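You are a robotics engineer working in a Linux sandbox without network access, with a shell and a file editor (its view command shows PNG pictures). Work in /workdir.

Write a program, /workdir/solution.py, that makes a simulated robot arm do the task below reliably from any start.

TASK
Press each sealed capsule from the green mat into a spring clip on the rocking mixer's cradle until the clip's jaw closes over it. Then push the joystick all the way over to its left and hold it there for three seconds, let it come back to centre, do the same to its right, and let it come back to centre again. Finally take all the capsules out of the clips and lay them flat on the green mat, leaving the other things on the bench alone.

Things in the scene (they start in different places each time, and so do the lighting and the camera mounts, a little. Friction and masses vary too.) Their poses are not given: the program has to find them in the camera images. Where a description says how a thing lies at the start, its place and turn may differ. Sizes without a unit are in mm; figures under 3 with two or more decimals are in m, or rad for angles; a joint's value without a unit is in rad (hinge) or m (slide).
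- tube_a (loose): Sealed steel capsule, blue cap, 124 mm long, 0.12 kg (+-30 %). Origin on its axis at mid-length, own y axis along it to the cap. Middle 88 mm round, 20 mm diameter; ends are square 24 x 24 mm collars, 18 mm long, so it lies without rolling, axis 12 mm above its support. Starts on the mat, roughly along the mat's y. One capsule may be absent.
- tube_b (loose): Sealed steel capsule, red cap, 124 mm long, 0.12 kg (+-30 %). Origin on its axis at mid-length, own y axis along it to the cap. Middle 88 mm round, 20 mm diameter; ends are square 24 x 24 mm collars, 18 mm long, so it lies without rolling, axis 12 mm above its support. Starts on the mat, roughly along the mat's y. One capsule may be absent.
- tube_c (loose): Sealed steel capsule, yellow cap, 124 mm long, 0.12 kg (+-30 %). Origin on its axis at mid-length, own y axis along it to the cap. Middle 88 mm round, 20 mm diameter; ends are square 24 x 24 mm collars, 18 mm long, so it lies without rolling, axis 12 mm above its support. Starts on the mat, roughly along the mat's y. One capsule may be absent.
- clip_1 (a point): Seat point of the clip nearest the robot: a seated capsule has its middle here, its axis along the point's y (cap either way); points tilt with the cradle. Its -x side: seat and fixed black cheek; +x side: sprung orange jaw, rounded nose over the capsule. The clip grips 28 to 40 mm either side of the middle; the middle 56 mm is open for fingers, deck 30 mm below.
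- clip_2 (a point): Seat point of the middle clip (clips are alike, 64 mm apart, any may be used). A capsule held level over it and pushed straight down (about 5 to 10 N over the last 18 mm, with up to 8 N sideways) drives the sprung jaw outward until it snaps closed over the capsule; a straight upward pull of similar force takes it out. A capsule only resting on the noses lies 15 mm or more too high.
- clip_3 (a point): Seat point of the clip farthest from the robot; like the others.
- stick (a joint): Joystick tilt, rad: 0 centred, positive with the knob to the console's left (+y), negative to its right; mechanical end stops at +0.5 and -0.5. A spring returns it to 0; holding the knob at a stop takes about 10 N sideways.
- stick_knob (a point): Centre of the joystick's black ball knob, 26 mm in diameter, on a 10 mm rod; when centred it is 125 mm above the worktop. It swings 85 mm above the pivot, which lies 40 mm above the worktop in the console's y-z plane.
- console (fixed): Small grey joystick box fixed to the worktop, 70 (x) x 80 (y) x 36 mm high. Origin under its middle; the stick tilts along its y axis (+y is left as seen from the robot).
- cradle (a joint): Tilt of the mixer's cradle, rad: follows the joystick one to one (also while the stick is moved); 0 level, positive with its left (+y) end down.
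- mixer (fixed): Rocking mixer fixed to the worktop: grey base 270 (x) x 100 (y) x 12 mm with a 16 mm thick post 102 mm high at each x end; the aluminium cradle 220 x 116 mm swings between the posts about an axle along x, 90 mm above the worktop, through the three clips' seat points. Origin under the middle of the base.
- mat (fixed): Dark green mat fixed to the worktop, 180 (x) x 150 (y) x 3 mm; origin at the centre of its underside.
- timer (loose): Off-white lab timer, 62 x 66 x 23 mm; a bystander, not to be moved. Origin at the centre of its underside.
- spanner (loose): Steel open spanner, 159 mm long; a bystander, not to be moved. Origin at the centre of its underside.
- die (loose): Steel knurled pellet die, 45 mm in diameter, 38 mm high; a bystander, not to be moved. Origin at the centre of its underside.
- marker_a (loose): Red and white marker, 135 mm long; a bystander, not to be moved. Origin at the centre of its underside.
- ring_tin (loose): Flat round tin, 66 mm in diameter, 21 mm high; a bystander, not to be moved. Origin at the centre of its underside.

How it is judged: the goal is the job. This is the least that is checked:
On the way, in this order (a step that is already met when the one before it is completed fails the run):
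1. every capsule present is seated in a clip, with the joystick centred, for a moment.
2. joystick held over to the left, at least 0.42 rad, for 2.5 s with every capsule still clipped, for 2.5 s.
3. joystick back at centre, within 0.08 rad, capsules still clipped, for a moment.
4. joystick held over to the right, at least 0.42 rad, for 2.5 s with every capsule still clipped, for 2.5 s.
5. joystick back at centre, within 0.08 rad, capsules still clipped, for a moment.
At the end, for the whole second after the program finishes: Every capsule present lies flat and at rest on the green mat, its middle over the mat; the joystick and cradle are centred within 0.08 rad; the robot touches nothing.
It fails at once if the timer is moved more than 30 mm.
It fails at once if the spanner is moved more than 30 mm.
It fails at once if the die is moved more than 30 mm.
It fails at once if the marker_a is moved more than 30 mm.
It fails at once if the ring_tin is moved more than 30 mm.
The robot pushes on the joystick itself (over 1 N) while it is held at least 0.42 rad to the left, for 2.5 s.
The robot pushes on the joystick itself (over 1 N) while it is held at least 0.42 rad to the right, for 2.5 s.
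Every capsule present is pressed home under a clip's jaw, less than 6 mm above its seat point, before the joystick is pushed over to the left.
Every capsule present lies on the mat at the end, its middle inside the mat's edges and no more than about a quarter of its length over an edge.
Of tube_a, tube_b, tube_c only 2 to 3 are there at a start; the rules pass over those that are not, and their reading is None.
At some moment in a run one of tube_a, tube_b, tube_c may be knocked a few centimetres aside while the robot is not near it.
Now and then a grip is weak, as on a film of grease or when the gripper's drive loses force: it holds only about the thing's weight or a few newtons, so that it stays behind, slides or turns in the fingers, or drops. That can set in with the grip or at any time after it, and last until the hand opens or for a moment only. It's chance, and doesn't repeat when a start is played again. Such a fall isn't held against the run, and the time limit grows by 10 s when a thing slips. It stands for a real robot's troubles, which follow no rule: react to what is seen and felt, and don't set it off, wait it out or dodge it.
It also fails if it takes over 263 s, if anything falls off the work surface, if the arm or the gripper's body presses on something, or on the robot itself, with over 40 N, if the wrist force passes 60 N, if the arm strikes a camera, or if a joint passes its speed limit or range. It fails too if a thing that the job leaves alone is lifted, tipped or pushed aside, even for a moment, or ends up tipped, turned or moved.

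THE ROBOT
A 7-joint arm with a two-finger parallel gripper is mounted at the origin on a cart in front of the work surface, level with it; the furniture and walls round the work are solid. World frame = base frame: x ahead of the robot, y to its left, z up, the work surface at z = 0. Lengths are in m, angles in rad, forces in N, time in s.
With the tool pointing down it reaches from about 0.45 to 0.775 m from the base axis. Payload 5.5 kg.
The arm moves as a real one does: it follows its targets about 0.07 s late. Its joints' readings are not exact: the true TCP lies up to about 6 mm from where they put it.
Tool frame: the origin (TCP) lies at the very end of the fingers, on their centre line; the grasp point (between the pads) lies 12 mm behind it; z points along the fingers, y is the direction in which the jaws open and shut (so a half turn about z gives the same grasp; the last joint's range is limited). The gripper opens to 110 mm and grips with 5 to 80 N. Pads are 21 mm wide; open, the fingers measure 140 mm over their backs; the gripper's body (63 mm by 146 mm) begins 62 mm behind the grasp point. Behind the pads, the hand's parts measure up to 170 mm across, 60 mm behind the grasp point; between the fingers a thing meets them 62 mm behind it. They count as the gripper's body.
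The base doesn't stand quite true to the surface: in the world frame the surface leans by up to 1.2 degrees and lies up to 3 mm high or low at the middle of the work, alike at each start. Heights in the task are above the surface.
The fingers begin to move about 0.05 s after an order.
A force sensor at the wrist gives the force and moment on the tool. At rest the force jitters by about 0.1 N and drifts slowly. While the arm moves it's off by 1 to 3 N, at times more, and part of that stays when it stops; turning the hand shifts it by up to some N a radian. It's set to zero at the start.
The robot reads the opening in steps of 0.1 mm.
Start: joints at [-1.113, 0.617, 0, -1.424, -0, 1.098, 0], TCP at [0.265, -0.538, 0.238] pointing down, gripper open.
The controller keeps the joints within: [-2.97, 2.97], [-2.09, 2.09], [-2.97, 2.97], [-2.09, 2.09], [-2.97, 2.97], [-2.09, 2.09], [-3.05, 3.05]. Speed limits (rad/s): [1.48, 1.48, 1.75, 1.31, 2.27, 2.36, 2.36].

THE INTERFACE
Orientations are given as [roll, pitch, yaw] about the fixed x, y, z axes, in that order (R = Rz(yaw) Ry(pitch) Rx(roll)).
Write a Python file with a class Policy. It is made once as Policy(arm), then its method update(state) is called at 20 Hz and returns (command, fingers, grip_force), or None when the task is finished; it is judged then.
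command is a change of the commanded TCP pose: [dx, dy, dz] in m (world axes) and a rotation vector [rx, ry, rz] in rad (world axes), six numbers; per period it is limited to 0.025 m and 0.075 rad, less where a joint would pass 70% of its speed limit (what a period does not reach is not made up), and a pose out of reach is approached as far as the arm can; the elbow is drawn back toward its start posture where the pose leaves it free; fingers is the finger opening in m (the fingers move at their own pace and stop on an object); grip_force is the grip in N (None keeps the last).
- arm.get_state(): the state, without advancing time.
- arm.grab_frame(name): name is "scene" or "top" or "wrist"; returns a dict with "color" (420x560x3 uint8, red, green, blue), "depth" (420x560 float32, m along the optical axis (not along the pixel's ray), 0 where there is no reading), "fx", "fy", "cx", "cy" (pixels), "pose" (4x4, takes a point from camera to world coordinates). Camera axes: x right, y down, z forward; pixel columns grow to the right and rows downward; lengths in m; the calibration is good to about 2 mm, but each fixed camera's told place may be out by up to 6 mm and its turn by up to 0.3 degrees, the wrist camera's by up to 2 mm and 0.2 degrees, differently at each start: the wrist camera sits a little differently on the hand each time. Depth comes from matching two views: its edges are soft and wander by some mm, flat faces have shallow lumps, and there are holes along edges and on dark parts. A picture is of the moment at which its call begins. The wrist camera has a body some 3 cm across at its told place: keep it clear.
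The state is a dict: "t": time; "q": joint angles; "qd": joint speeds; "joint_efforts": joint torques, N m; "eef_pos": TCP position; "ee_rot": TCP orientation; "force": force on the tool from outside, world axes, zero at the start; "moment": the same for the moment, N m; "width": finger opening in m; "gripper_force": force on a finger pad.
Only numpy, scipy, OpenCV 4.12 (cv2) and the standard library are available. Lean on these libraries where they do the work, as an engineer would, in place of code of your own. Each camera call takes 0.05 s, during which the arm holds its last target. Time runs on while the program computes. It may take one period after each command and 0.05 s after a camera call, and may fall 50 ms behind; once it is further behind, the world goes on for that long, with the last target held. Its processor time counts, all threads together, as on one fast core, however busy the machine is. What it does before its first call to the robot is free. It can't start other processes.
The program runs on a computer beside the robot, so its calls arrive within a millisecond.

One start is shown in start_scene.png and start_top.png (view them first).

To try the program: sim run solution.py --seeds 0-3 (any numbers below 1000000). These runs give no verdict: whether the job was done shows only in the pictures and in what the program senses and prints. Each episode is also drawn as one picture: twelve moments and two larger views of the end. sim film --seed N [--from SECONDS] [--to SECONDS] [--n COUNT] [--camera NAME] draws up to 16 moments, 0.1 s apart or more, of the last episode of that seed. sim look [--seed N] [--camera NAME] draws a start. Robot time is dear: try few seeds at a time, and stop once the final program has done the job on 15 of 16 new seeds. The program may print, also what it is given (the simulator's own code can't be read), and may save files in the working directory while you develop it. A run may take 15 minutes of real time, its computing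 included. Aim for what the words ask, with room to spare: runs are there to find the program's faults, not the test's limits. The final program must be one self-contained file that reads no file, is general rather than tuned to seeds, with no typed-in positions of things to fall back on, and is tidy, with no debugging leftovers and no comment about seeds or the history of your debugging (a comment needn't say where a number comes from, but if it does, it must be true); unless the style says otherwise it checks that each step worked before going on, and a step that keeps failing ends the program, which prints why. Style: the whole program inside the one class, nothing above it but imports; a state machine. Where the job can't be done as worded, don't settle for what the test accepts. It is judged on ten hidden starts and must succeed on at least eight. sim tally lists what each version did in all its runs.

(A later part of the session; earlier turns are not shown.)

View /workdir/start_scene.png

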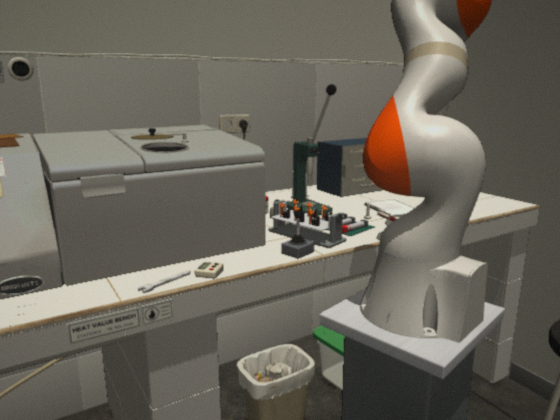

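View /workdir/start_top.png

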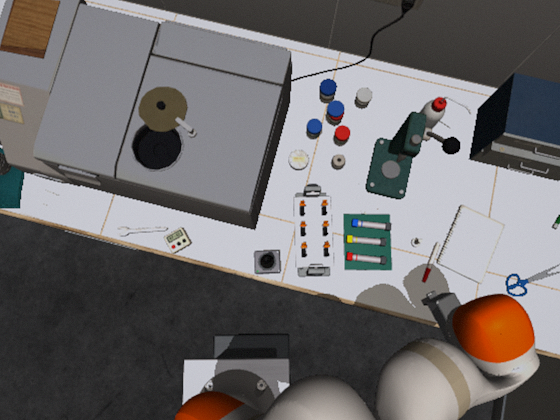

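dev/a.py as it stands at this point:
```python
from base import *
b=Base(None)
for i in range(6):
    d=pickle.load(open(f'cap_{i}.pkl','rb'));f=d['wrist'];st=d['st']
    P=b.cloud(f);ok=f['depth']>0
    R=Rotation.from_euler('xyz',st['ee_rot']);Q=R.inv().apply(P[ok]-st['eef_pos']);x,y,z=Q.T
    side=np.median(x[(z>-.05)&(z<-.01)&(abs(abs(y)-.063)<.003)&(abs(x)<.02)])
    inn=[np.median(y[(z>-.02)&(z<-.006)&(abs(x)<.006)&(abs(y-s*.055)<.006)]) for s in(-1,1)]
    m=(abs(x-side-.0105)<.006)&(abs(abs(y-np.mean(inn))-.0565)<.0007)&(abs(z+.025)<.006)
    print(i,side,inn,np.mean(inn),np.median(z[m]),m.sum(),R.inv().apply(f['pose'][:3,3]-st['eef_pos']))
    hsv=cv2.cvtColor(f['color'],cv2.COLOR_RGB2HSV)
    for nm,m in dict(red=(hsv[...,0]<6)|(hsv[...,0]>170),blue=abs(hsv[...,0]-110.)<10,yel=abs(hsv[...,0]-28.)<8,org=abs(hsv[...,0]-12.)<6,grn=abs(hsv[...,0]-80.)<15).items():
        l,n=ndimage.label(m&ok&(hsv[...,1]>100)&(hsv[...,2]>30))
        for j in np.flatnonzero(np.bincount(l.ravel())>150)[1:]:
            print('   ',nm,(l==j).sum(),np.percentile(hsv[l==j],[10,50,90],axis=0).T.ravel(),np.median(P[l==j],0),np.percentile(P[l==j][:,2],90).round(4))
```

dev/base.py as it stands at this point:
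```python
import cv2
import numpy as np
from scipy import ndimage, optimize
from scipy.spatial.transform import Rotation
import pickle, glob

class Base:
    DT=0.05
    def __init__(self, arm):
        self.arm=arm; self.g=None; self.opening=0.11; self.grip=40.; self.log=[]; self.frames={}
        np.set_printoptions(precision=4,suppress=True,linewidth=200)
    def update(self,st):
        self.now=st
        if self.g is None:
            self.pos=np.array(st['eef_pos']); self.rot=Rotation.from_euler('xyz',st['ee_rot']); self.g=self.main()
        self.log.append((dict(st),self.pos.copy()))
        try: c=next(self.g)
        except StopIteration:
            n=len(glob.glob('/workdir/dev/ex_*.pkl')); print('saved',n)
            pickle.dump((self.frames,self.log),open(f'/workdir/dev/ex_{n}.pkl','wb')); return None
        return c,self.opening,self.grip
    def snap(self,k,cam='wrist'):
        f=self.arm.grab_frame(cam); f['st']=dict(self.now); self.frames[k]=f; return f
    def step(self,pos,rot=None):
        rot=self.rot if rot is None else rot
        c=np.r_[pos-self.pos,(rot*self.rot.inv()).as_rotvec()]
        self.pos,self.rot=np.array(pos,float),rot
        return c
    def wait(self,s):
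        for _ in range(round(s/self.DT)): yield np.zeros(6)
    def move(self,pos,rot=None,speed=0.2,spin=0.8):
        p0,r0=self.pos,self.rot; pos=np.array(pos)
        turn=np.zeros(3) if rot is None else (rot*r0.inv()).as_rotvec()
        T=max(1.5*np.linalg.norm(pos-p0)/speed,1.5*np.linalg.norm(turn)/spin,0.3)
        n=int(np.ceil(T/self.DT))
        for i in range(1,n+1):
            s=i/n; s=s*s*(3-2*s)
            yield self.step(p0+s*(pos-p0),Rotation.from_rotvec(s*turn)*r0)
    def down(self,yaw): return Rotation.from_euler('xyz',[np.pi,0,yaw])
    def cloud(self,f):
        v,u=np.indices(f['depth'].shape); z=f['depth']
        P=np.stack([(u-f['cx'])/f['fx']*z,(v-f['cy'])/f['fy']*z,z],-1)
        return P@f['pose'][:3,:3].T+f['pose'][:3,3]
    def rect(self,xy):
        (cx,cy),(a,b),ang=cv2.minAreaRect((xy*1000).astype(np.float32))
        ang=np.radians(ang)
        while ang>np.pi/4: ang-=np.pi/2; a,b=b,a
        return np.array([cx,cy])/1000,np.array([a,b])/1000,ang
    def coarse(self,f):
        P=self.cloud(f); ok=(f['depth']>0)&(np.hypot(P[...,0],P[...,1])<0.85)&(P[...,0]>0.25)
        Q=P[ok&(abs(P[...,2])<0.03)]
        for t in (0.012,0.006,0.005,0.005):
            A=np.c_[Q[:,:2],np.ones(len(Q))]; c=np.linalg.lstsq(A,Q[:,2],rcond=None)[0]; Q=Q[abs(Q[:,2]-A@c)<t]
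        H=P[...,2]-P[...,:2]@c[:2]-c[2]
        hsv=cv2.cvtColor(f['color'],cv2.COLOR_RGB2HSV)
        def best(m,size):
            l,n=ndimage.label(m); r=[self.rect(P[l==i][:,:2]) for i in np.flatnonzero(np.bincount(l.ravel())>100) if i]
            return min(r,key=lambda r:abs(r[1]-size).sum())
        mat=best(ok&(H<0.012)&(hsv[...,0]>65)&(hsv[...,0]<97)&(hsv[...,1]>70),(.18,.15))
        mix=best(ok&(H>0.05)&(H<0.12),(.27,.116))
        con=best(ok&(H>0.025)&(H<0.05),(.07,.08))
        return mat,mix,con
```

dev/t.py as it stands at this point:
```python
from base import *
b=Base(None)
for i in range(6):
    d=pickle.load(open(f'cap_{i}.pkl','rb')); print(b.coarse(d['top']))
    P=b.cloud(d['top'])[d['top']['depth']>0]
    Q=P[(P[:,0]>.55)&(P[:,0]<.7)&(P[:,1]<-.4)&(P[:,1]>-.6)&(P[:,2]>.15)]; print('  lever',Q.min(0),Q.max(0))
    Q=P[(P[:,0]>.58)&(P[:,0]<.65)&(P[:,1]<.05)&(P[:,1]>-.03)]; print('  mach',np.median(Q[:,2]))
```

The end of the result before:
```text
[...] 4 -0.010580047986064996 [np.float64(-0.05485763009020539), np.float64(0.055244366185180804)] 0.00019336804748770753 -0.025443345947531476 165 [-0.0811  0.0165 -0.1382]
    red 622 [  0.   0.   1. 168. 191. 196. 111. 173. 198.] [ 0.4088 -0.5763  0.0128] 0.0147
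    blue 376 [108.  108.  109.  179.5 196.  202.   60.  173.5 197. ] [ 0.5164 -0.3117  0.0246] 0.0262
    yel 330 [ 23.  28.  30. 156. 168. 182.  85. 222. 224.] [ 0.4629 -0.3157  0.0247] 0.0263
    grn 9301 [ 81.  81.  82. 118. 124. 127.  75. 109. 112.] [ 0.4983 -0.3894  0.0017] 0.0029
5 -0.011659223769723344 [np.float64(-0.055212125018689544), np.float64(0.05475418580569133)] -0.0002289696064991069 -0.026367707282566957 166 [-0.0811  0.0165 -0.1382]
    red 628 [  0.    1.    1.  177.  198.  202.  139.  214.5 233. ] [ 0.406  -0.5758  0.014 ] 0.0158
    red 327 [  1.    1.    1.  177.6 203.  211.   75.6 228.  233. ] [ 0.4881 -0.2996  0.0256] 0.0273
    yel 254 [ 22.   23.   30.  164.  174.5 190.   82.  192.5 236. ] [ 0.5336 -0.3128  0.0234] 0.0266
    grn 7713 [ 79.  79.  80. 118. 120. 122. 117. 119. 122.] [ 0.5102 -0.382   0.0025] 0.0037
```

```bash
cd /workdir; cat > solution.py <<'E'
from collections import Counter, namedtuple
from itertools import product

import cv2
import numpy as np
from scipy import ndimage
from scipy.optimize import least_squares
from scipy.spatial.transform import Rotation


class Policy:
    """Clips the capsules into the mixer, rocks it with the joystick and unloads it.

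    A state machine. Each state is a generator method, state_<name>, that yields one
    arm command per control period and returns the name of the next state.

        survey -> measure -> choose
        choose -> locate -> grasp -> insert | lay -> choose    (once per capsule)
                  locate -> make_room -> locate                (no room for the fingers)
        choose -> reach_stick -> push_stick <-> centre_stick -> leave_stick -> choose
        choose -> finish -> done

    A step that keeps failing ends the program, which prints why.

    Poses are 4x4 matrices. The hand's attitude is kept as roll, pitch and an unwrapped
    yaw, so that the last joint is always turned the way that keeps it in range.
    """

    class Failure(Exception):
        """The job can't go on."""

    View = namedtuple("View", "points valid hsv eye")
    Capsule = namedtuple("Capsule", "centre axis")
    Grasp = namedtuple("Grasp", "pose opening")

    DT = 0.05
    UP = np.array([0.0, 0.0, 1.0])

    # OpenCV hues as (middle, half width).
    CAP_HUES = {"blue": (109, 10), "red": (179, 6), "yellow": (27, 8)}
    MAT_HUE = (81, 15)

    # The things.
    RADIUS = 0.010
    HALF_LENGTH = 0.062
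    CAP_OFFSET = 0.053
    MAT_SIZE = (0.180, 0.150)
    MAT_HEIGHT = 0.003
    MIXER_SIZE = (0.280, 0.116)
    DECK_SIZE = (0.220, 0.116)
    DECK_HEIGHT = 0.060
    SEAT_HEIGHT = 0.090
    CLIP_OFFSETS = (-0.064, 0.0, 0.064)
    CONSOLE_SIZE = (0.070, 0.080)
    CONSOLE_HEIGHT = 0.036
    KNOB_HEIGHT = 0.125
    KNOB_RADIUS = 0.013
    STICK_LENGTH = 0.085

    # The hand.
    FULL_OPENING = 0.110
    PAD_HALF_WIDTH = 0.0105
    PAD_LENGTH = 0.026
    FINGER_THICKNESS = 0.015
    HAND_LENGTH = 0.284         # wrist centre to TCP
    MIN_WRIST_REACH = 0.437     # any nearer to the base and the elbow nears its limit

    # The way of working.
    GRIP = 50.0
    LIGHT_GRIP = 12.0
    GRASP_DEPTH = 0.009         # fingertips beyond the capsule's axis
    OVER_MAT = 0.055            # TCP travel height above the mat
    OVER_SEATS = 0.036          # TCP travel height above the seat points
    BESIDE_MIXER = 0.145        # from the axle to where a carried capsule clears the cradle
    KNOB_PLAY = 0.004           # gap between the knob and each pad
    HOLD_TIME = 3.2

    def __init__(self, arm):
        self.arm = arm
        self.state = "survey"
        self.steps = self.state_survey()
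        self.tries = Counter()

        self.now = None
        self.position = None
        self.angles = None
        self.opening = self.FULL_OPENING
        self.grip = self.GRIP

        self.camera_shift = np.zeros(3)
        self.mat = self.mixer = self.console = self.knob = None
        self.capsules = {}      # colour -> last known place
        self.unsure = set()     # colours that have to be looked for again
        self.colour = None      # the capsule being worked on
        self.plan = None
        self.destination = None
        self.sides = [1, -1]    # joystick pushes still to do: left, then right

        count = 2000
        heights = np.linspace(-1, 1, count)
        turns = np.arange(count) * np.pi * (3 - np.sqrt(5))
        rings = np.sqrt(1 - heights ** 2)
        self.directions = np.c_[rings * np.cos(turns), rings * np.sin(turns), heights]

    def update(self, state):
        self.now = state
        if self.position is None:
            roll, pitch, yaw = state["ee_rot"]
            self.position = np.array(state["eef_pos"])
            self.angles = np.array([roll % (2 * np.pi), pitch, yaw % (2 * np.pi)])
        while self.state not in ("done", "failed"):
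            try:
                return next(self.steps), self.opening, self.grip
            except StopIteration as end:
                self.state = end.value
                if self.state != "done":
                    self.steps = getattr(self, "state_" + self.state)()
            except self.Failure as failure:
                self.say(f"giving up: {failure}")
                self.state = "failed"
        return None

    def say(self, text):
        print(f"[{self.now['t']:6.1f} s] {self.state}: {text}")

    def setback(self, text, limit=4):
        """Reports a step that failed, and gives up if it has failed too often."""
        self.tries[text] += 1
        if self.tries[text] > limit:
            raise self.Failure(f"{text} ({self.tries[text]} times)")
        self.say(text)

    # ------------------------------------------------------------------ states

    def state_survey(self):
        """Finds the mat, the mixer and the console roughly, with the top camera."""
        yield from self.wait(self.DT)
        self.calibrate_wrist_camera()
        view = self.look("top")
        x, y, z = np.moveaxis(view.points, -1, 0)
        in_reach = view.valid & (x > 0.25) & (np.hypot(x, y) < 0.85)
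        bench = self.fit_plane(view.points[in_reach & (abs(z) < 0.03)], 0.005)
        height = self.local(bench, view.points)[..., 2]
        masks = (self.has_hue(view, self.MAT_HUE, 70) & (abs(height) < 0.012),
                 (height > self.DECK_HEIGHT - 0.01) & (height < self.SEAT_HEIGHT + 0.03),
                 abs(height - self.CONSOLE_HEIGHT) < 0.012)
        sizes = self.MAT_SIZE, self.MIXER_SIZE, self.CONSOLE_SIZE
        levels = self.MAT_HEIGHT, self.SEAT_HEIGHT, self.CONSOLE_HEIGHT
        found = [self.find_rectangle(view, mask & in_reach, self.shifted(bench, z=level), size, 0.05)
                 for mask, size, level in zip(masks, sizes, levels)]
        if any(pose is None for pose in found):
            self.setback("the top camera doesn't show the mat, the mixer and the console")
            return "survey"
        self.mat, self.mixer, self.console = found
        return "measure"

    def state_measure(self):
        """Measures the mat, the capsules and the mixer closely, with the wrist camera."""
        view = yield from self.view_from(self.mat_viewpoint())
        if not self.measure_mat(view):
            self.setback("the mat can't be measured")
            return "measure"
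        self.note_capsules(view)
        if len(self.capsules) < 2:
            self.setback("fewer than two capsules are seen")
            return "measure"
        view = yield from self.view_from(self.mixer_viewpoint())
        if not self.measure_mixer(view):
            self.setback("the cradle can't be measured")
            return "measure"
        self.say("found capsules: " + ", ".join(self.capsules))
        return "choose"

    def state_choose(self):
        """Picks the next capsule that isn't where it belongs, or goes on to the next stage."""
        for colour in sorted(self.unsure):
            yield from self.search(colour)
        in_place = self.is_seated if self.sides else self.is_on_mat
        waiting = [colour for colour, capsule in self.capsules.items() if not in_place(capsule)]
        if not waiting:
            return "reach_stick" if self.sides else "finish"

        def order(colour):
            capsule = self.capsules[colour]
            return (self.is_seated(capsule), not self.is_on_cradle(capsule),
                    -min(self.room_around(capsule.centre, colour), 0.045), capsule.centre[0])

        self.colour = min(waiting, key=order)
        self.destination = "insert" if self.sides else "lay"
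        return "locate"

    def state_locate(self):
        """Looks at the capsule from just above it and plans the grasp."""
        expected = self.capsules[self.colour]
        view = yield from self.view_from(self.capsule_viewpoint(expected))
        if self.colour not in self.note_capsules(view):
            self.setback(f"the {self.colour} capsule isn't where it was")
            self.unsure.add(self.colour)
            return "choose"
        capsule = self.capsules[self.colour]
        if np.linalg.norm(capsule.centre - expected.centre) > 0.015:
            self.setback(f"the {self.colour} capsule has moved")
            return "locate"
        self.plan = self.plan_grasp(capsule, view)
        if self.plan is None:
            self.setback(f"no room for the fingers at the {self.colour} capsule")
            return "make_room"
        return "grasp"

    def state_make_room(self):
        """Frees a hemmed-in capsule: unclips its neighbour, or drags it clear by its top."""
        capsule = self.capsules[self.colour]
        others = [colour for colour in self.capsules if colour != self.colour]
        nearest = min(others, key=lambda colour: self.distance(capsule.centre, self.capsules[colour]))
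        neighbour = self.capsules[nearest]
        crowded = self.distance(capsule.centre, neighbour) < 0.045
        if crowded and self.is_on_cradle(capsule):
            self.colour, self.destination = nearest, "lay"
            return "locate"

        pose = self.hand_along(capsule.axis, capsule.centre)
        away = capsule.centre - neighbour.centre if crowded else self.mat[:3, 3] - capsule.centre
        sideways = pose[:3, 1] * np.sign(pose[:3, 1] @ away)
        self.opening = 0.0
        pose[:3, 3] += 0.006 * sideways
        yield from self.move(self.shifted(pose, z=-0.022))
        tare = yield from self.steady_force()
        yield from self.touch(pose[:3, 2], 0.016, tare, force=5.0, speed=0.01)
        for _ in range(30):
            force = self.now["force"] - tare
            if np.linalg.norm(force) > 25:
                break
            lift = np.clip(1e-4 * (force[2] - 6.0), -2e-4, 1e-3)
            yield self.step(self.position + 0.001 * sideways + lift * self.UP)
        yield from self.rise(0.04)
        self.unsure.add(self.colour)
        return "choose"

    def state_grasp(self):
        """Takes hold of the capsule and lifts it clear of the mat or out of its clip."""
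        capsule = self.capsules[self.colour]
        pose, self.opening = self.plan
        yield from self.move(self.shifted(pose, z=-0.035))
        tare = yield from self.steady_force()
        yield from self.touch(pose[:3, 2], 0.035, tare, force=6.0, speed=0.035)
        if np.linalg.norm(self.position - pose[:3, 3]) > 0.005:
            self.setback(f"the fingers are blocked on the way to the {self.colour} capsule")
            yield from self.move(self.shifted(pose, z=-0.045), guard=np.inf)
            return "locate"

        self.opening, self.grip = 0.0, self.LIGHT_GRIP
        yield from self.give_way(pose[:3, 1], tare, 0.5)
        self.grip = self.GRIP
        yield from self.give_way(pose[:3, 1], tare, 0.25)

        _, y, z = self.local(self.mixer, self.position)
        if self.is_on_cradle(capsule):
            snagged = yield from self.touch(self.mixer[:3, 2], max(self.OVER_SEATS - z, 0.02), tare,
                                            force=35.0, speed=0.04)
        else:
            first = self.position + 0.012 * self.UP
            second = first - np.clip(y + self.BESIDE_MIXER - 0.015, 0, 0.05) * self.mixer[:3, 1]
            top = second + (self.OVER_MAT - 0.015) * self.UP
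            snagged = not (yield from self.follow([first, second, top], speed=0.1))
        if snagged or not self.is_holding():
            self.setback(f"the {self.colour} capsule stayed behind")
            yield from self.let_go()
            return "choose"
        return self.destination

    def state_insert(self):
        """Carries the capsule over a free clip, presses it home and checks the result."""
        yield from self.wait(0.2)
        if not self.is_square_in_hand(self.find_held_capsule()):
            self.setback(f"the {self.colour} capsule sits badly in the fingers")
            return "lay"
        seat = max(self.seats(), key=lambda s: min(self.room_around(s[:3, 3], self.colour), 0.05))
        above = self.hand_over(seat, z=self.OVER_SEATS)
        arrived = yield from self.travel(above, carrying=True)
        yield from self.wait(0.2)
        held = self.find_held_capsule()
        if not arrived or not self.is_square_in_hand(held):
            self.setback(f"the {self.colour} capsule slipped on the way to its clip")
            return "lay"

        start = 0.026
        yield from self.move(self.hand_placing(held, self.shifted(seat, x=0.0005, z=start)), speed=0.08)
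        tare = yield from self.steady_force()
        across, _, normal = seat[:3, :3].T
        height = start
        while height > -0.003 and self.is_holding():
            force = self.now["force"] - tare
            if force @ normal > (14.0 if height < 0.003 else 28.0):
                break
            down = self.DT * (0.016 if height > 0.005 else 0.007)
            height -= down
            yield self.step(self.position - down * normal + self.relief(force, across, 12.0))
        yield from self.let_go()

        view = yield from self.view_from(self.mixer_viewpoint())
        if self.colour in self.note_capsules(view) and self.is_seated(self.capsules[self.colour]):
            self.say(f"the {self.colour} capsule is seated")
        else:
            self.setback(f"the {self.colour} capsule didn't seat")
        return "choose"

    def state_lay(self):
        """Lays the capsule on a free part of the mat and checks the result."""
        yield from self.wait(0.2)
        if self.is_holding():
            held = self.find_held_capsule()
            place = self.free_place_on_mat()
            hang = self.HALF_LENGTH if held is None else self.overhang(held)
            if hang > 0.008:
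                yield from self.rise(hang)
            yield from self.travel(self.hand_over(place, z=self.OVER_MAT + hang), carrying=True)
            yield from self.wait(0.2)
        if not self.is_holding():
            self.setback(f"the {self.colour} capsule dropped")
            yield from self.let_go()
            return "choose"

        held = self.find_held_capsule()
        if held is not None:
            pose = self.hand_placing(held, place)
            slope = abs(pose[2, :3] @ held.axis)
            pose[2, 3] += 0.020 + self.HALF_LENGTH * slope
            yield from self.move(pose, speed=0.1, guard=8.0)
        tare = yield from self.steady_force()
        gap = self.local(self.mat, self.position)[2]
        yield from self.touch(-self.mat[:3, 2], gap, tare, force=4.0, speed=0.012)
        yield from self.let_go()

        view = yield from self.view_from(self.mat_viewpoint())
        if self.colour in self.note_capsules(view) and self.is_on_mat(self.capsules[self.colour]):
            self.say(f"the {self.colour} capsule lies on the mat")
        else:
            self.setback(f"the {self.colour} capsule doesn't lie well on the mat")
        return "choose"

    def state_reach_stick(self):
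        """Puts the fingers loosely either side of the knob.

        There is little room beyond the joystick, so the hand comes with its thin side
        forward, its camera toward the robot, and leaning back as far as the elbow allows.
        """
        x, y, _ = self.console[:3, 3]
        bearing = np.arctan2(y, x)
        lean = np.clip((np.hypot(x, y) - self.MIN_WRIST_REACH) / self.HAND_LENGTH, -0.2, 0.2)
        attitude = Rotation.from_euler("xzyz", [np.pi, -0.36, -lean, bearing])
        roll, pitch, yaw = attitude.as_euler("xyz")
        angles = np.array([roll % (2 * np.pi), pitch, yaw + 2 * np.pi])

        self.opening, self.grip = self.FULL_OPENING, self.GRIP
        above = self.world(self.console, [0, 0, self.KNOB_HEIGHT - self.CONSOLE_HEIGHT + 0.055])
        for point, turn in ((self.turning_point(), None), (self.turning_point(), angles), (above, None)):
            if not (yield from self.follow([point], turn)):
                raise self.Failure("the hand ran into something on the way to the joystick")
        yield from self.wait(0.3)
        view = self.look("wrist")
        knob = self.find_knob(view) if self.measure_console(view) else None
        if knob is None:
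            self.setback("the joystick can't be measured")
            return "leave_stick"

        self.knob = knob
        self.opening = 2 * (self.KNOB_RADIUS + self.KNOB_PLAY)
        yield from self.follow([self.stick_point(0.0) + 0.04 * self.UP], speed=0.08)
        if not (yield from self.follow([self.stick_point(0.0)], speed=0.04, guard=6.0)):
            self.setback("the fingers don't pass the knob")
            return "leave_stick"
        return "push_stick"

    def state_push_stick(self):
        """Pushes the knob along its arc until the end stop is felt, and holds it there."""
        side = self.sides[0]
        name = "left" if side > 0 else "right"
        tare = yield from self.steady_force()

        def resistance():
            return -side * (self.now["force"] - tare) @ self.console[:3, 1]

        tilt, limit = 0.0, 22.0
        while tilt < 0.6 and resistance() < limit:
            if tilt < 0.42:
                # Beyond what the spring alone will give at the end of the travel.
                limit = 22.0 if tilt < 0.3 else min(resistance() * 0.52 / tilt + 4.0, 25.0)
            tilt += 0.015 if tilt < 0.42 else 0.004
            yield self.step(self.stick_point(side * tilt))

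        weakest, start = np.inf, self.now["t"]
        while self.now["t"] - start < self.HOLD_TIME:
            weakest = min(weakest, resistance())
            if resistance() > limit + 5.0:
                tilt -= 0.001
            yield self.step(self.stick_point(side * tilt))
        if 0.45 < tilt < 0.6 and weakest > 3.0:
            self.say(f"held the joystick at its {name} stop")
            self.sides.pop(0)
        else:
            self.setback(f"the joystick wasn't held at its {name} stop", limit=2)
        return "centre_stick"

    def state_centre_stick(self):
        """Lets the spring bring the knob back, and checks that it has."""
        offset = (self.position - self.stick_point(0.0)) @ self.console[:3, 1]
        tilt = np.arcsin((offset - np.sign(offset) * self.KNOB_PLAY) / self.STICK_LENGTH)
        yield from self.follow([self.stick_point(t) for t in np.linspace(tilt, 0.0, 20)],
                               speed=0.04, guard=np.inf)
        while True:
            yield from self.wait(0.6)
            knob = self.find_knob(self.look("wrist"))
            if knob is not None and abs((knob - self.knob) @ self.console[:3, 1]) < 0.004:
                return "push_stick" if self.sides else "leave_stick"
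            self.setback("the joystick isn't seen back at its centre")

    def state_leave_stick(self):
        """Lifts the hand off the knob and turns it back."""
        _, _, height = self.local(self.console, self.position)
        yield from self.rise(self.KNOB_HEIGHT - self.CONSOLE_HEIGHT + 0.055 - height)
        for turn in (None, self.euler(self.mixer_viewpoint())):
            if not (yield from self.follow([self.turning_point()], turn)):
                raise self.Failure("the hand ran into something on the way from the joystick")
        view = yield from self.view_from(self.mixer_viewpoint())
        self.unsure = set(self.capsules)
        self.note_capsules(view)
        return "choose"

    def state_finish(self):
        """Takes a last look at all the capsules from clear above them."""
        view = yield from self.view_from(self.mat_viewpoint())
        self.unsure = set(self.capsules)
        self.note_capsules(view)
        if self.unsure or not all(map(self.is_on_mat, self.capsules.values())):
            self.setback("not every capsule lies well on the mat")
            return "choose"
        self.say("all capsules are back on the mat")
        return "done"

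    # ------------------------------------------------------------------ shared steps

    def view_from(self, pose):
        self.opening, self.grip = self.FULL_OPENING, self.GRIP
        while not (yield from self.travel(pose)):
            self.setback("the hand ran into something", limit=2)
            yield from self.rise(0.03)
        yield from self.wait(0.25)
        return self.look("wrist")

    def search(self, colour):
        """Looks over the work from several places, nearest first, until the capsule is seen."""
        usual = [self.mat_viewpoint(), self.mixer_viewpoint()]
        usual.sort(key=lambda pose: np.linalg.norm(pose[:3, 3] - self.position))
        wider = [self.hand_over(self.mixer, x=x, y=y, z=0.12)
                 for x, y in ((0.0, -0.08), (-0.08, -0.14), (-0.06, 0.03), (0.05, -0.02))]
        for pose in usual + wider:
            if colour in self.unsure:
                self.note_capsules((yield from self.view_from(pose)))
        if colour in self.unsure:
            raise self.Failure(f"the {colour} capsule can't be found")

    def let_go(self):
        """Opens the fingers a little and draws them back; the capsule must then be looked at."""
        self.opening = max(self.now["width"], 2 * self.RADIUS) + 0.014
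        yield from self.wait(0.4)
        yield from self.move(self.shifted(self.hand(), z=-0.04), speed=0.1, guard=np.inf)
        self.unsure.add(self.colour)

    # ------------------------------------------------------------------ motion

    def step(self, position, angles=None):
        """The command that takes the commanded pose to the given one."""
        angles = self.angles if angles is None else angles
        turn = Rotation.from_euler("xyz", angles) * Rotation.from_euler("xyz", self.angles).inv()
        command = np.r_[position - self.position, turn.as_rotvec()]
        self.position, self.angles = np.array(position), np.array(angles)
        return command

    def wait(self, seconds):
        for _ in range(round(seconds / self.DT)):
            yield np.zeros(6)

    def follow(self, points, angles=None, speed=0.2, guard=20.0, carrying=False):
        """Moves smoothly through the points. False if stopped by a bump or a lost load."""
        angles = self.angles if angles is None else angles
        corners = np.vstack([self.position, *points])
        along = np.r_[0.0, np.cumsum(np.linalg.norm(np.diff(corners, axis=0), axis=1) + 1e-9)]
        duration = max(along[-1] / speed, np.linalg.norm(angles - self.angles) / 1.0, self.DT)
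        share = np.linspace(0, 1, int(np.ceil(duration / self.DT)) + 1)
        path = np.column_stack([np.interp(share * along[-1], along, column) for column in corners.T]
                               + [self.angles + np.outer(share, angles - self.angles)])
        path = ndimage.gaussian_filter1d(np.pad(path, ((4, 4), (0, 0)), mode="edge"), 2.0,
                                         axis=0, mode="nearest", radius=4)
        tare = np.array(self.now["force"])
        for row in path[1:]:
            if np.linalg.norm(self.now["force"] - tare) > guard:
                yield self.step(self.position + np.clip(self.now["eef_pos"] - self.position, -0.012, 0.012))
                return False
            if carrying and not self.is_holding():
                return False
            yield self.step(row[:3], row[3:])
        return True

    def move(self, pose, **options):
        return (yield from self.follow([pose[:3, 3]], self.euler(pose), **options))

    def rise(self, height):
        yield from self.follow([self.position + height * self.UP], speed=0.1, guard=np.inf)

    def travel(self, pose, carrying=False):
        """Moves to a pose, changing height beside the mixer so as to stay clear of it."""
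        low, high = sorted(self.local(self.mixer, [self.position, pose[:3, 3]]), key=lambda p: p[2])
        via = []
        if low[2] < self.OVER_SEATS - 0.005 and high[1] > -self.BESIDE_MIXER:
            beside = low[1] < -self.BESIDE_MIXER
            corner = [high[0] if beside else low[0], max(low[1], -self.BESIDE_MIXER),
                      min(high[2], self.OVER_SEATS + 0.04)]
            via.append(self.world(self.mixer, corner))
        return (yield from self.follow(via + [pose[:3, 3]], self.euler(pose), carrying=carrying))

    def steady_force(self):
        """Waits for the arm to settle and returns the force reading at rest."""
        yield from self.wait(0.25)
        return np.array(self.now["force"])

    def touch(self, direction, distance, tare, force, speed):
        """Moves in a straight line. True if stopped by meeting the given force."""
        count = max(int(np.ceil(distance / (speed * self.DT))), 1)
        for _ in range(count):
            if (tare - self.now["force"]) @ direction > force:
                yield self.step(self.now["eef_pos"])
                return True
            yield self.step(self.position + direction * distance / count)
        return False

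    def give_way(self, direction, tare, seconds):
        for _ in range(round(seconds / self.DT)):
            yield self.step(self.position + self.relief(self.now["force"] - tare, direction, 3.0))

    @staticmethod
    def relief(force, direction, allowed):
        """A small move that eases the part of the force beyond what is allowed."""
        along = force @ direction
        return direction * np.clip(3e-5 * (along - np.clip(along, -allowed, allowed)), -4e-4, 4e-4)

    # ------------------------------------------------------------------ planning

    def seats(self):
        return [self.shifted(self.mixer, x=offset) for offset in self.CLIP_OFFSETS]

    def mat_viewpoint(self):
        return self.hand_over(self.mat, x=-0.02, y=0.025, z=0.125)

    def mixer_viewpoint(self):
        return self.hand_over(self.mixer, x=-0.015, y=0.015, z=0.075)

    def capsule_viewpoint(self, capsule):
        """Above the capsule: low where the open hand is clear of the mixer, else high."""
        x, y, z = self.local(self.mixer, capsule.centre)
        top = z + self.HALF_LENGTH * abs(capsule.axis[2]) + 0.045
        return self.hand_over(self.mixer, x, y, top if y < -0.11 else max(top, self.OVER_SEATS))

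    def turning_point(self):
        """Open space over the mixer's near end, where the hand can turn right round."""
        return self.world(self.mixer, [-0.09, -0.02, 0.10])

    def stick_point(self, tilt):
        """Where the TCP must be for a pad to hold the stick at a tilt, the knob rolling on it."""
        across = self.STICK_LENGTH * np.sin(tilt) + self.KNOB_PLAY * np.clip(tilt / 0.08, -1, 1)
        rise = self.STICK_LENGTH * (np.cos(tilt) - 1) + self.KNOB_RADIUS * abs(tilt)
        fingers = Rotation.from_euler("xyz", self.angles).apply([0, 0, 0.015])
        return self.knob + fingers + self.console[:3, :3] @ [0, across, rise]

    def free_place_on_mat(self):
        """A place for the capsule in hand: evenly spread, unless another one is in the way."""
        spread = (0.052, 0.0, -0.052) if len(self.capsules) > 2 else (0.03, -0.03)
        places = [self.shifted(self.mat, x=x) for x in (*spread, *np.linspace(0.06, -0.06, 25))]
        return max(places, key=lambda place: min(self.room_around(place[:3, 3], self.colour), 0.047))

    def room_around(self, point, colour):
        """Distance from a point to the nearest axis of a capsule of another colour."""
        return min(self.distance(point, capsule) for other, capsule in self.capsules.items()
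                   if other != colour)

    def distance(self, point, capsule):
        offset = point - capsule.centre
        along = np.clip(offset @ capsule.axis, -self.HALF_LENGTH, self.HALF_LENGTH)
        return np.linalg.norm(offset - along * capsule.axis)

    def plan_grasp(self, capsule, view):
        """The grasp nearest the capsule's middle for which the hand meets nothing seen."""
        points = view.points[::2, ::2][view.valid[::2, ::2]]
        points = points[(np.linalg.norm(points - capsule.centre, axis=1) < 0.16)
                        & (self.local(self.mat, points)[:, 2] > 0.005)
                        & ~self.is_part_of_hand(self.local(self.hand(), points))]
        along, radial = self.split(points, capsule)
        points = points[(abs(along) > self.HALF_LENGTH + 0.005) | (np.linalg.norm(radial, axis=1) > 0.019)]

        for slide, opening in product((0, 0.008, -0.008, 0.018, -0.018, 0.03, -0.03), (0.036, 0.030, 0.025)):
            pose = self.hand_along(capsule.axis, capsule.centre + slide * capsule.axis)
            pose = self.shifted(pose, z=self.GRASP_DEPTH)
            x, y, z = self.local(pose, points).T
            fingers = ((abs(x) < self.PAD_HALF_WIDTH + 0.003) & (z < 0.002)
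                       & (abs(y) < opening / 2 + self.FINGER_THICKNESS + 0.001) & (abs(y) > 0.008))
            body = (abs(x) < 0.036) & (abs(y) < 0.080) & (z < -0.068)
            camera = (abs(x + 0.08) < 0.03) & (abs(y) < 0.045) & (z < -0.11)
            if np.count_nonzero(fingers | body | camera) < 6:
                return self.Grasp(pose, opening)
        return None

    def hand_over(self, frame, x=0.0, y=0.0, z=0.0):
        """The hand pointing down at a point of a frame, its jaws along the frame's x."""
        pose = self.shifted(frame, x, y, z)
        pose[:3, :3] = frame[:3, :3] @ [[0, 1, 0], [1, 0, 0], [0, 0, -1]]
        return pose

    def hand_along(self, axis, point):
        """The hand at a point with its jaws across an axis, leaning with it within bounds."""
        axis = axis * np.sign(axis[1] or 1.0)
        pitch = np.clip(-np.arcsin(axis[2]), -0.4, 0.4)
        yaw = np.arctan2(axis[1], axis[0]) if abs(axis[2]) < 0.97 else np.pi / 2
        return self.pose(Rotation.from_euler("xyz", [np.pi, pitch, yaw]), point)

    def hand_placing(self, held, place):
        """The hand pose that puts the held capsule's middle at a place, along its y axis."""
        turn = Rotation.align_vectors([1, 0, 0], held.axis)[0].as_rotvec()
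        pose = self.hand_over(place)
        pose[:3, :3] = pose[:3, :3] @ Rotation.from_rotvec(np.clip(turn, -0.3, 0.3)).as_matrix()
        return self.shifted(pose, *-held.centre)

    def overhang(self, held):
        """How much lower than usual the held capsule reaches."""
        return max(held.centre[2] + self.GRASP_DEPTH + self.HALF_LENGTH * abs(held.axis[2]), 0.0)

    # ------------------------------------------------------------------ checks

    def is_holding(self):
        return self.now["width"] > 1.5 * self.RADIUS

    def is_square_in_hand(self, held):
        """Whether the capsule is held so that the fingers will fit the clip's open middle."""
        return (held is not None and abs(held.centre[0]) < 0.011 and -0.02 < held.centre[2] < -0.003
                and held.axis[0] > np.cos(0.15))

    def is_seated(self, capsule):
        ends = capsule.centre + np.outer([-0.034, 0.034], capsule.axis)
        for seat in self.seats():
            x, y, z = self.local(seat, ends).T
            if max(abs(x)) < 0.005 and abs(y.mean()) < 0.008 and max(abs(z)) < 0.0035:
                return True
        return False

    def is_on_cradle(self, capsule):
        x, y, z = self.local(self.mixer, capsule.centre)
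        return abs(x) < 0.14 and abs(y) < 0.065 and z > self.DECK_HEIGHT - self.SEAT_HEIGHT

    def is_on_mat(self, capsule):
        """Whether the capsule lies flat with both ends over the mat."""
        ends = self.local(self.mat, capsule.centre + np.outer([-1, 1], self.HALF_LENGTH * capsule.axis))
        return bool(np.all(abs(ends[:, :2]) < np.divide(self.MAT_SIZE, 2) - [0.010, 0.0])
                    and np.all(abs(ends[:, 2] - 0.012) < 0.004))

    def is_part_of_hand(self, points):
        """Which of the points, given in the tool frame, belong to the fingers or the body."""
        x, y, z = np.moveaxis(points, -1, 0)
        outward = abs(y) - self.now["width"] / 2
        fingers = (abs(x) < 0.016) & (outward > -0.003) & (outward < 0.022) & (z < 0.004)
        return fingers | ((abs(x) < 0.04) & (abs(y) < 0.095) & (z < -0.055))

    # ------------------------------------------------------------------ vision

    def look(self, camera):
        frame = self.arm.grab_frame(camera)
        pose, depth = np.array(frame["pose"]), frame["depth"]
        if camera == "wrist":
            pose[:3, 3] += self.hand()[:3, :3] @ self.camera_shift
        rows, columns = np.indices(depth.shape)
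        points = np.dstack([(columns - frame["cx"]) / frame["fx"] * depth,
                            (rows - frame["cy"]) / frame["fy"] * depth, depth])
        # Readings across a jump in depth float between the two surfaces.
        filled = np.where(depth > 0, depth, cv2.medianBlur(depth, 5))
        jump = cv2.morphologyEx(filled, cv2.MORPH_GRADIENT, np.ones((3, 3), np.uint8))
        return self.View(self.world(pose, points), (depth > 0) & (jump < 0.04 * depth),
                         cv2.cvtColor(frame["color"], cv2.COLOR_RGB2HSV), pose[:3, 3])

    def calibrate_wrist_camera(self):
        """Corrects the wrist camera's told place by where it sees the open fingers."""
        self.camera_shift = np.zeros(3)
        view = self.look("wrist")
        x, y, z = self.local(self.hand(), view.points[view.valid]).T
        half = self.now["width"] / 2
        on_pads = (abs(x) < 0.006) & (abs(z + 0.013) < 0.007)
        middle = np.mean([np.median(y[on_pads & (abs(y - face) < 0.006)]) for face in (-half, half)])
        outward = abs(y - middle) - half
        flank = np.median(x[(abs(x) < 0.02) & (abs(outward - 0.008) < 0.003) & (abs(z + 0.03) < 0.02)])
        ledge = np.median(z[(abs(x) < 0.006) & (abs(outward - 0.0014) < 0.0007)
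                            & (abs(z + self.PAD_LENGTH) < 0.006)])
        error = np.array([flank + self.PAD_HALF_WIDTH, middle, ledge + self.PAD_LENGTH])
        self.camera_shift = -np.clip(np.nan_to_num(error), -0.003, 0.003)

    @staticmethod
    def has_hue(view, hue, saturation):
        middle, spread = hue
        difference = (view.hsv[..., 0].astype(int) - middle + 90) % 180 - 90
        return (abs(difference) <= spread) & (view.hsv[..., 1] > saturation) & (view.hsv[..., 2] > 20)

    @staticmethod
    def blobs(mask, least):
        """The mask's connected parts of at least so many pixels, largest first."""
        labels, _ = ndimage.label(mask)
        sizes = np.bincount(labels.ravel())
        return [labels == index for index in np.argsort(-sizes) if index and sizes[index] >= least]

    def fit_plane(self, points, tolerance):
        """A frame on the roughly level plane that most of the points lie in."""
        for band in np.array([3, 1.5, 1, 1]) * tolerance:
            terms = np.c_[points[:, :2], np.ones(len(points))]
            fit = np.linalg.lstsq(terms, points[:, 2], rcond=None)[0]
            points = points[abs(terms @ fit - points[:, 2]) < band]
        return self.pose(Rotation.align_vectors([-fit[0], -fit[1], 1], self.UP)[0], points.mean(axis=0))

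    def find_rectangle(self, view, mask, plane, size, tolerance):
        """The frame, in a plane, of the blob that best matches a rectangle facing the robot."""
        best = None
        for blob in self.blobs(mask, 100):
            flat = self.local(plane, view.points[blob])[:, :2]
            centre, sides, degrees = cv2.minAreaRect((1000 * flat).astype(np.float32))
            quarters = round(degrees / 90)
            error = abs(np.roll(sides, quarters) / 1000 - size).sum()
            if error < tolerance:
                turn = Rotation.from_euler("z", degrees - 90 * quarters, degrees=True)
                tolerance, best = error, plane @ self.pose(turn, np.r_[centre, 0] / 1000)
        return best

    def measure_face(self, view, rough, size, mask):
        """The frame of a level rectangular face whose frame is roughly known, or None."""
        points = self.local(rough, view.points)
        near = mask & view.valid & np.all(abs(points) < np.r_[np.divide(size, 2) + 0.025, 0.015], axis=-1)
        if np.count_nonzero(near) < 1000:
            return None
        level = abs(points[..., 2] - np.median(points[near, 2])) < 0.003
        plane = self.fit_plane(view.points[near & level], 0.001)
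        face = near & (abs(self.local(plane, view.points)[..., 2]) < 0.002)
        solid = ndimage.binary_opening(ndimage.binary_closing(face), np.ones((5, 5)))
        return self.find_rectangle(view, face & solid, plane, size, 0.02)

    def measure_mat(self, view):
        """Capsules may hide the mat's edges, so its outline is taken from all its green."""
        points = self.local(self.mat, view.points)
        green = (view.valid & self.has_hue(view, self.MAT_HUE, 70)
                 & np.all(abs(points) < np.r_[np.divide(self.MAT_SIZE, 2) + 0.025, 0.015], axis=-1))
        if np.count_nonzero(green) < 1000:
            return False
        plane = self.fit_plane(view.points[green], 0.001)
        green &= abs(self.local(plane, view.points)[..., 2]) < 0.002
        mat, error = self.fit_rectangle(view.points[green], plane, self.MAT_SIZE)
        if error < 0.02:
            self.mat = mat
        return error < 0.02

    def measure_mixer(self, view):
        """Places the seats by the deck's outline and the plates at the cradle's two ends."""
        depth = self.SEAT_HEIGHT - self.DECK_HEIGHT
        deck = self.measure_face(view, self.shifted(self.mixer, z=-depth), self.DECK_SIZE)
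        if deck is None:
            return False
        x, y, z = self.local(deck, view.points[view.valid]).T
        plates = [x[(abs(x - end) < 0.008) & (abs(y) < 0.014) & (abs(z - 0.018) < 0.010)]
                  for end in (-0.107, 0.107)]
        if min(map(len, plates)) < 30:
            return False
        self.mixer = self.shifted(deck, x=np.mean([np.median(plate) for plate in plates]), z=depth)
        return True

    def measure_console(self, view):
        console = self.measure_face(view, self.console, self.CONSOLE_SIZE)
        if console is not None:
            self.console = console
        return console is not None

    def find_knob(self, view):
        """The centre of the knob, if it is seen about upright over the console."""
        guess = self.world(self.console, [0, 0, self.KNOB_HEIGHT - self.CONSOLE_HEIGHT])
        points = view.points[view.valid]
        points = points[np.linalg.norm(points - guess, axis=1) < self.KNOB_RADIUS + 0.008]
        points = points[~self.is_part_of_hand(self.local(self.hand(), points))]
        if len(points) < 50:
            return None
        fit = least_squares(lambda centre: np.linalg.norm(points - centre, axis=1) - self.KNOB_RADIUS,
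                            guess, loss="cauchy", f_scale=0.001)
        return fit.x if np.median(abs(fit.fun)) < 0.0015 else None

    def note_capsules(self, view):
        """Updates the places of the capsules in view and returns their colours."""
        seen = {}
        for colour, hue in self.CAP_HUES.items():
            capsule = self.find_capsule(view, hue)
            if capsule is not None:
                seen[colour] = capsule
        self.capsules.update(seen)
        self.unsure -= set(seen)
        return set(seen)

    def find_capsule(self, view, hue):
        """Looks for a cap of the given hue with a capsule's body attached to it."""
        height = self.local(self.mat, view.points)[..., 2] + self.MAT_HEIGHT
        raised = view.valid & (height > 0.008) & (height < 0.17)
        cloud = view.points[::2, ::2][raised[::2, ::2]]
        for blob in self.blobs(self.has_hue(view, hue, 120) & raised, 60)[:4]:
            if np.percentile(height[blob], 90) < 2 * self.RADIUS:
                continue
            surface = np.median(view.points[blob], axis=0)
            cap = surface + 0.011 * self.unit(surface - view.eye)
            points = cloud[np.linalg.norm(cloud - cap, axis=1) < 0.13]
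            capsule = self.fit_capsule(points, cap - self.CAP_OFFSET * self.directions,
                                       self.directions, view.eye, slack=0.008)
            if capsule is not None:
                return capsule
        return None

    def find_held_capsule(self):
        """The capsule between the fingers, in the tool frame, or None."""
        if not self.is_holding():
            return None
        view, hand = self.look("wrist"), self.hand()
        points = self.local(hand, view.points[::2, ::2][view.valid[::2, ::2]])
        points = points[(abs(points[:, 1]) < 0.02) & (np.linalg.norm(points, axis=1) < 0.12)
                        & ~self.is_part_of_hand(points)]
        pitch, depth = np.mgrid[-1.2:1.21:0.06, -0.024:0.001:0.004].reshape(2, -1)
        axes = np.c_[np.cos(pitch), np.zeros_like(pitch), np.sin(pitch)]
        return self.fit_capsule(points, np.outer(depth, self.UP), axes, self.local(hand, view.eye),
                                slack=0.05)

    def fit_capsule(self, points, centres, axes, eye, slack):
        """Fits a capsule to the points, starting from the best of the guessed poses.

        The round middle gives the axis. The end that is seen more squarely gives the
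        place along it, unless that is more than slack away from the guess.
        """
        if len(points) < 100:
            return None
        sample = points[::len(points) // 700 + 1]
        views = eye - centres
        views = self.unit(views - np.sum(views * axes, axis=1, keepdims=True) * axes)
        along = sample @ axes.T - np.sum(centres * axes, axis=1)
        facing = (sample @ views.T > np.sum(centres * views, axis=1)) & (abs(along) < 0.042)
        radius = np.sqrt(abs(cdist(sample, centres, "sqeuclidean") - along ** 2))
        score = (np.sum(facing & (abs(radius - self.RADIUS) < 0.003), axis=0)
                 - np.sum(facing & (abs(radius - self.RADIUS - 0.009) < 0.004), axis=0))
        capsule = self.Capsule(centres[score.argmax()], axes[score.argmax()])
        toward = views[score.argmax()]
        basis = np.array([toward, np.cross(toward, capsule.axis)])

        def adjusted(start, change):
            return self.Capsule(start.centre + change[:2] @ basis,
                                self.unit(start.axis + change[2:] @ basis / self.HALF_LENGTH))

        def misfit(change, start, body):
            return np.linalg.norm(self.split(body, adjusted(start, change))[1], axis=1) - self.RADIUS

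        for band in (0.005, 0.003):
            along, radial = self.split(points, capsule)
            on_body = ((abs(along) < 0.039) & (radial @ toward > 0.003)
                       & (abs(np.linalg.norm(radial, axis=1) - self.RADIUS) < band))
            if np.count_nonzero(on_body) < 60 or np.ptp(along[on_body]) < 0.035:
                return None
            fit = least_squares(misfit, np.zeros(4), args=(capsule, points[on_body]),
                                loss="cauchy", f_scale=0.0007)
            capsule = self.slide_to_end(adjusted(capsule, fit.x), points, eye, slack)
        return capsule if np.median(abs(fit.fun)) < 0.0008 else None

    def slide_to_end(self, capsule, points, eye, slack):
        """Slides a capsule along its axis to match the end that lies toward the camera."""
        eye_along, eye_radial = self.split(eye, capsule)
        sign = np.sign(eye_along)
        along, radial = self.split(points, capsule)
        ridge = (radial @ self.unit(eye_radial) > 0.007) & (np.linalg.norm(radial, axis=1) < 0.0175)
        reach = np.sort(sign * along[ridge])
        reach = reach[reach > 0.015]
        if len(reach) < 10:
            return capsule
        run = np.split(reach, np.flatnonzero(np.diff(reach) > 0.006) + 1)[0]
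        shift = np.percentile(run, 99) - self.HALF_LENGTH
        if abs(shift) > slack:
            return capsule
        return self.Capsule(capsule.centre + sign * shift * capsule.axis, capsule.axis)

    # ------------------------------------------------------------------ geometry

    def hand(self):
        return self.pose(Rotation.from_euler("xyz", self.now["ee_rot"]), self.now["eef_pos"])

    @staticmethod
    def pose(rotation, origin):
        matrix = np.eye(4)
        matrix[:3, :3], matrix[:3, 3] = rotation.as_matrix(), origin
        return matrix

    @staticmethod
    def euler(pose):
        """Angles of a downward hand pose, unwrapped about the attitude used for capsules."""
        roll, pitch, yaw = Rotation.from_matrix(pose[:3, :3]).as_euler("xyz")
        return np.array([roll % (2 * np.pi), pitch, (yaw + np.pi / 2) % (2 * np.pi) - np.pi / 2])

    @staticmethod
    def local(frame, points):
        return (np.asarray(points) - frame[:3, 3]) @ frame[:3, :3]

    @staticmethod
    def world(frame, points):
        return np.asarray(points) @ frame[:3, :3].T + frame[:3, 3]

    def shifted(self, frame, x=0.0, y=0.0, z=0.0):
        return frame @ self.pose(Rotation.identity(), [x, y, z])

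    @staticmethod
    def unit(vectors):
        return vectors / np.linalg.norm(vectors, axis=-1, keepdims=True)

    @staticmethod
    def split(points, capsule):
        """Offsets of the points from a capsule's middle: along its axis, and across it."""
        offsets = points - capsule.centre
        along = offsets @ capsule.axis
        return along, offsets - np.multiply.outer(along, capsule.axis)
E
python3 - <<'E'
import re
s=open('solution.py').read()
s=s.replace("from scipy.spatial.transform","from scipy.spatial.distance import cdist\nfrom scipy.spatial.transform")
a=s.index("    def find_rectangle"); b=s.index("    def measure_mixer")
s=s[:a]+'''    def find_rectangle(self, view, patches, plane, size, tolerance):
        """The frame, in a plane, of the patch that best matches a rectangle facing the robot."""
        best = None
        for patch in patches:
            flat = self.local(plane, view.points[patch])[:, :2]
            centre, sides, degrees = cv2.minAreaRect((1000 * flat).astype(np.float32))
            quarters = round(degrees / 90)
            error = abs(np.roll(sides, quarters) / 1000 - size).sum()
            if error < tolerance:
                turn = Rotation.from_euler("z", degrees - 90 * quarters, degrees=True)
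                tolerance, best = error, plane @ self.pose(turn, np.r_[centre, 0] / 1000)
        return best

    def measure_face(self, view, rough, size, mask=True):
        """The frame of a level rectangular face whose frame is roughly known, or None."""
        points = self.local(rough, view.points)
        near = mask & view.valid & np.all(abs(points) < np.r_[np.divide(size, 2) + 0.025, 0.018], axis=-1)
        if np.count_nonzero(near) < 1000:
            return None
        level = abs(points[..., 2] - np.median(points[near, 2])) < 0.003
        plane = self.fit_plane(view.points[near & level], 0.001)
        face = near & (abs(self.local(plane, view.points)[..., 2]) < 0.002)
        solid = ndimage.binary_opening(ndimage.binary_closing(face), np.ones((7, 7)))
        return self.find_rectangle(view, [face & solid], plane, size, 0.02)

    def measure_mat(self, view):
        mat = self.measure_face(view, self.mat, self.MAT_SIZE, self.has_hue(view, self.MAT_HUE, 70))
        if mat is not None:
            self.mat = mat
        return mat is not None

'''+s[b:]
s=s.replace('''self.find_rectangle(view, mask & in_reach, self.shifted(bench, z=level), size, 0.05)
''','''self.find_rectangle(view, self.blobs(mask & in_reach, 100),
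                                     self.shifted(bench, z=level), size, 0.05)
''')
open('solution.py','w').write(s)
E
cat > dev/off.py <<'E'
import sys,pickle,time; sys.path.insert(0,'/workdir')
from solution import *
np.set_printoptions(precision=4,suppress=True,linewidth=200)
class A:
    def grab_frame(s,n): return s.f[n]
def fr(T): return np.r_[T[:3,3],Rotation.from_matrix(T[:3,:3]).as_euler('xyz')]
if __name__=='__main__':
  for i in (0,1,2,3,5,4):
    a=A();a.f=pickle.load(open(f'cap_{i}.pkl','rb'));p=Policy(a);p.now=a.f['st'];list(p.state_survey())
    print(p.camera_shift,fr(p.mat),fr(p.mixer),fr(p.console), p.note_capsules(p.look('wrist')))
  F,L=pickle.load(open('ex_0.pkl','rb'))
  for k in ('mat','mat2','mix','mix2','con'):
    a.f={'wrist':F[k]};p.now=F[k]['st'];t=time.process_time();v=p.look('wrist')
    if 'mat' in k: print(p.measure_mat(v),fr(p.mat))
    if 'mix' in k: print(p.measure_mixer(v),fr(p.mixer))
    if 'con' in k: print(p.measure_console(v),fr(p.console),p.find_knob(v))
    for c in sorted(p.note_capsules(v)): print(k,c,p.capsules[c],p.local(p.mat,p.capsules[c].centre),(p.plan_grasp(p.capsules[c],v) or [0,0])[1])
    print(time.process_time()-t)
E
cd dev; OMP_NUM_THREADS=1 python3 off.py
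```

```text
[-0.0012  0.0003  0.0018] [ 0.4992 -0.4179  0.0055  0.0046  0.007   0.0354] [ 0.5526 -0.209   0.0931  0.004   0.0074 -0.0502] [ 0.4767 -0.0478  0.0403  0.0025  0.008  -0.2462] {'red', 'blue'}
[-0.     -0.0002  0.0019] [ 0.4464 -0.4229  0.0028  0.0001  0.009  -0.0018] [ 0.5536 -0.1893  0.0888  0.0003  0.009   0.0221] [ 0.4754 -0.0132  0.0355 -0.0014  0.0089 -0.1669] {'yellow', 'blue'}
[-0.0018 -0.      0.001 ] [ 0.492  -0.4216 -0.001   0.0058  0.008  -0.0821] [ 0.5249 -0.2277  0.087   0.0057  0.0081 -0.0931] [ 0.4542 -0.0362  0.0348  0.0046  0.0088 -0.2222] {'yellow', 'red'}
[-0.0005 -0.0018  0.0024] [ 0.4214 -0.4192 -0.0009  0.0079  0.01   -0.0006] [ 0.5593 -0.2152  0.0864  0.0087  0.0093  0.0884] [ 0.4668 -0.0584  0.0345  0.0077  0.0101 -0.0174] {'red', 'blue'}
[0.0012 0.0002 0.0004] [ 0.5344 -0.3647 -0.0057  0.0038  0.0097 -0.0564] [ 0.5659 -0.1881  0.0817  0.0038  0.0097 -0.0581] [ 0.4558 -0.0301  0.0295  0.0018  0.0103 -0.2613] {'yellow', 'red'}
[ 0.0001 -0.0002 -0.0005] [ 0.5076 -0.375  -0.0066  0.0042  0.0087 -0.0054] [ 0.5566 -0.1971  0.0807  0.0034  0.0091 -0.0933] [ 0.4541 -0.0312  0.0283  0.0028  0.0093 -0.1634] {'yellow', 'red', 'blue'}
True [ 0.5187 -0.3748  0.002   0.0029  0.0023  0.0102]
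mat blue Capsule(centre=array([ 0.5243, -0.3634,  0.014 ]), axis=array([0.0208, 0.9998, 0.0045])) [0.0057 0.0114 0.012 ] 0.036
mat red Capsule(centre=array([ 0.5733, -0.3624,  0.0139]), axis=array([-0.0349,  0.9994,  0.0051])) [0.0547 0.0119 0.012 ] 0.036
mat yellow Capsule(centre=array([ 0.466 , -0.3668,  0.0141]), axis=array([0.0724, 0.9974, 0.0029])) [-0.0527  0.0086  0.012 ] 0.036
0.12072191200000004
True [ 0.518  -0.3747  0.002   0.0026  0.0023  0.0076]
mat2 blue Capsule(centre=array([ 0.5236, -0.3643,  0.0141]), axis=array([0.0215, 0.9998, 0.0022])) [0.0057 0.0103 0.012 ] 0.036
mat2 red Capsule(centre=array([ 0.5725, -0.3635,  0.014 ]), axis=array([-0.0379,  0.9993,  0.0055])) [0.0546 0.0108 0.012 ] 0.036
mat2 yellow Capsule(centre=array([ 0.4652, -0.3684,  0.0142]), axis=array([0.0769, 0.997 , 0.0025])) [-0.0528  0.0067  0.012 ] 0.036
0.11895472100000015
True [ 0.5671 -0.1982  0.0893  0.0043  0.0016 -0.0689]
0.1339453020000001
True [ 0.5667 -0.1987  0.0893  0.0038  0.0017 -0.07  ]
0.133763442
True [ 0.4631 -0.0325  0.0363 -0.0019 -0.0002 -0.1506] [ 0.4645 -0.0329  0.1253]
con blue Capsule(centre=array([ 0.5286, -0.3645,  0.0154]), axis=array([ 0.0245,  0.9997, -0.0036])) [0.0107 0.0101 0.0134] 0.036
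con red Capsule(centre=array([0.532 , 0.1325, 0.0117]), axis=array([-0.6163,  0.7873,  0.0193])) [0.0179 0.5071 0.0084] 0
con yellow Capsule(centre=array([ 0.4699, -0.368 ,  0.0154]), axis=array([ 0.0756,  0.9971, -0.0087])) [-0.048   0.0071  0.0132] 0.036
0.10392573999999999
```

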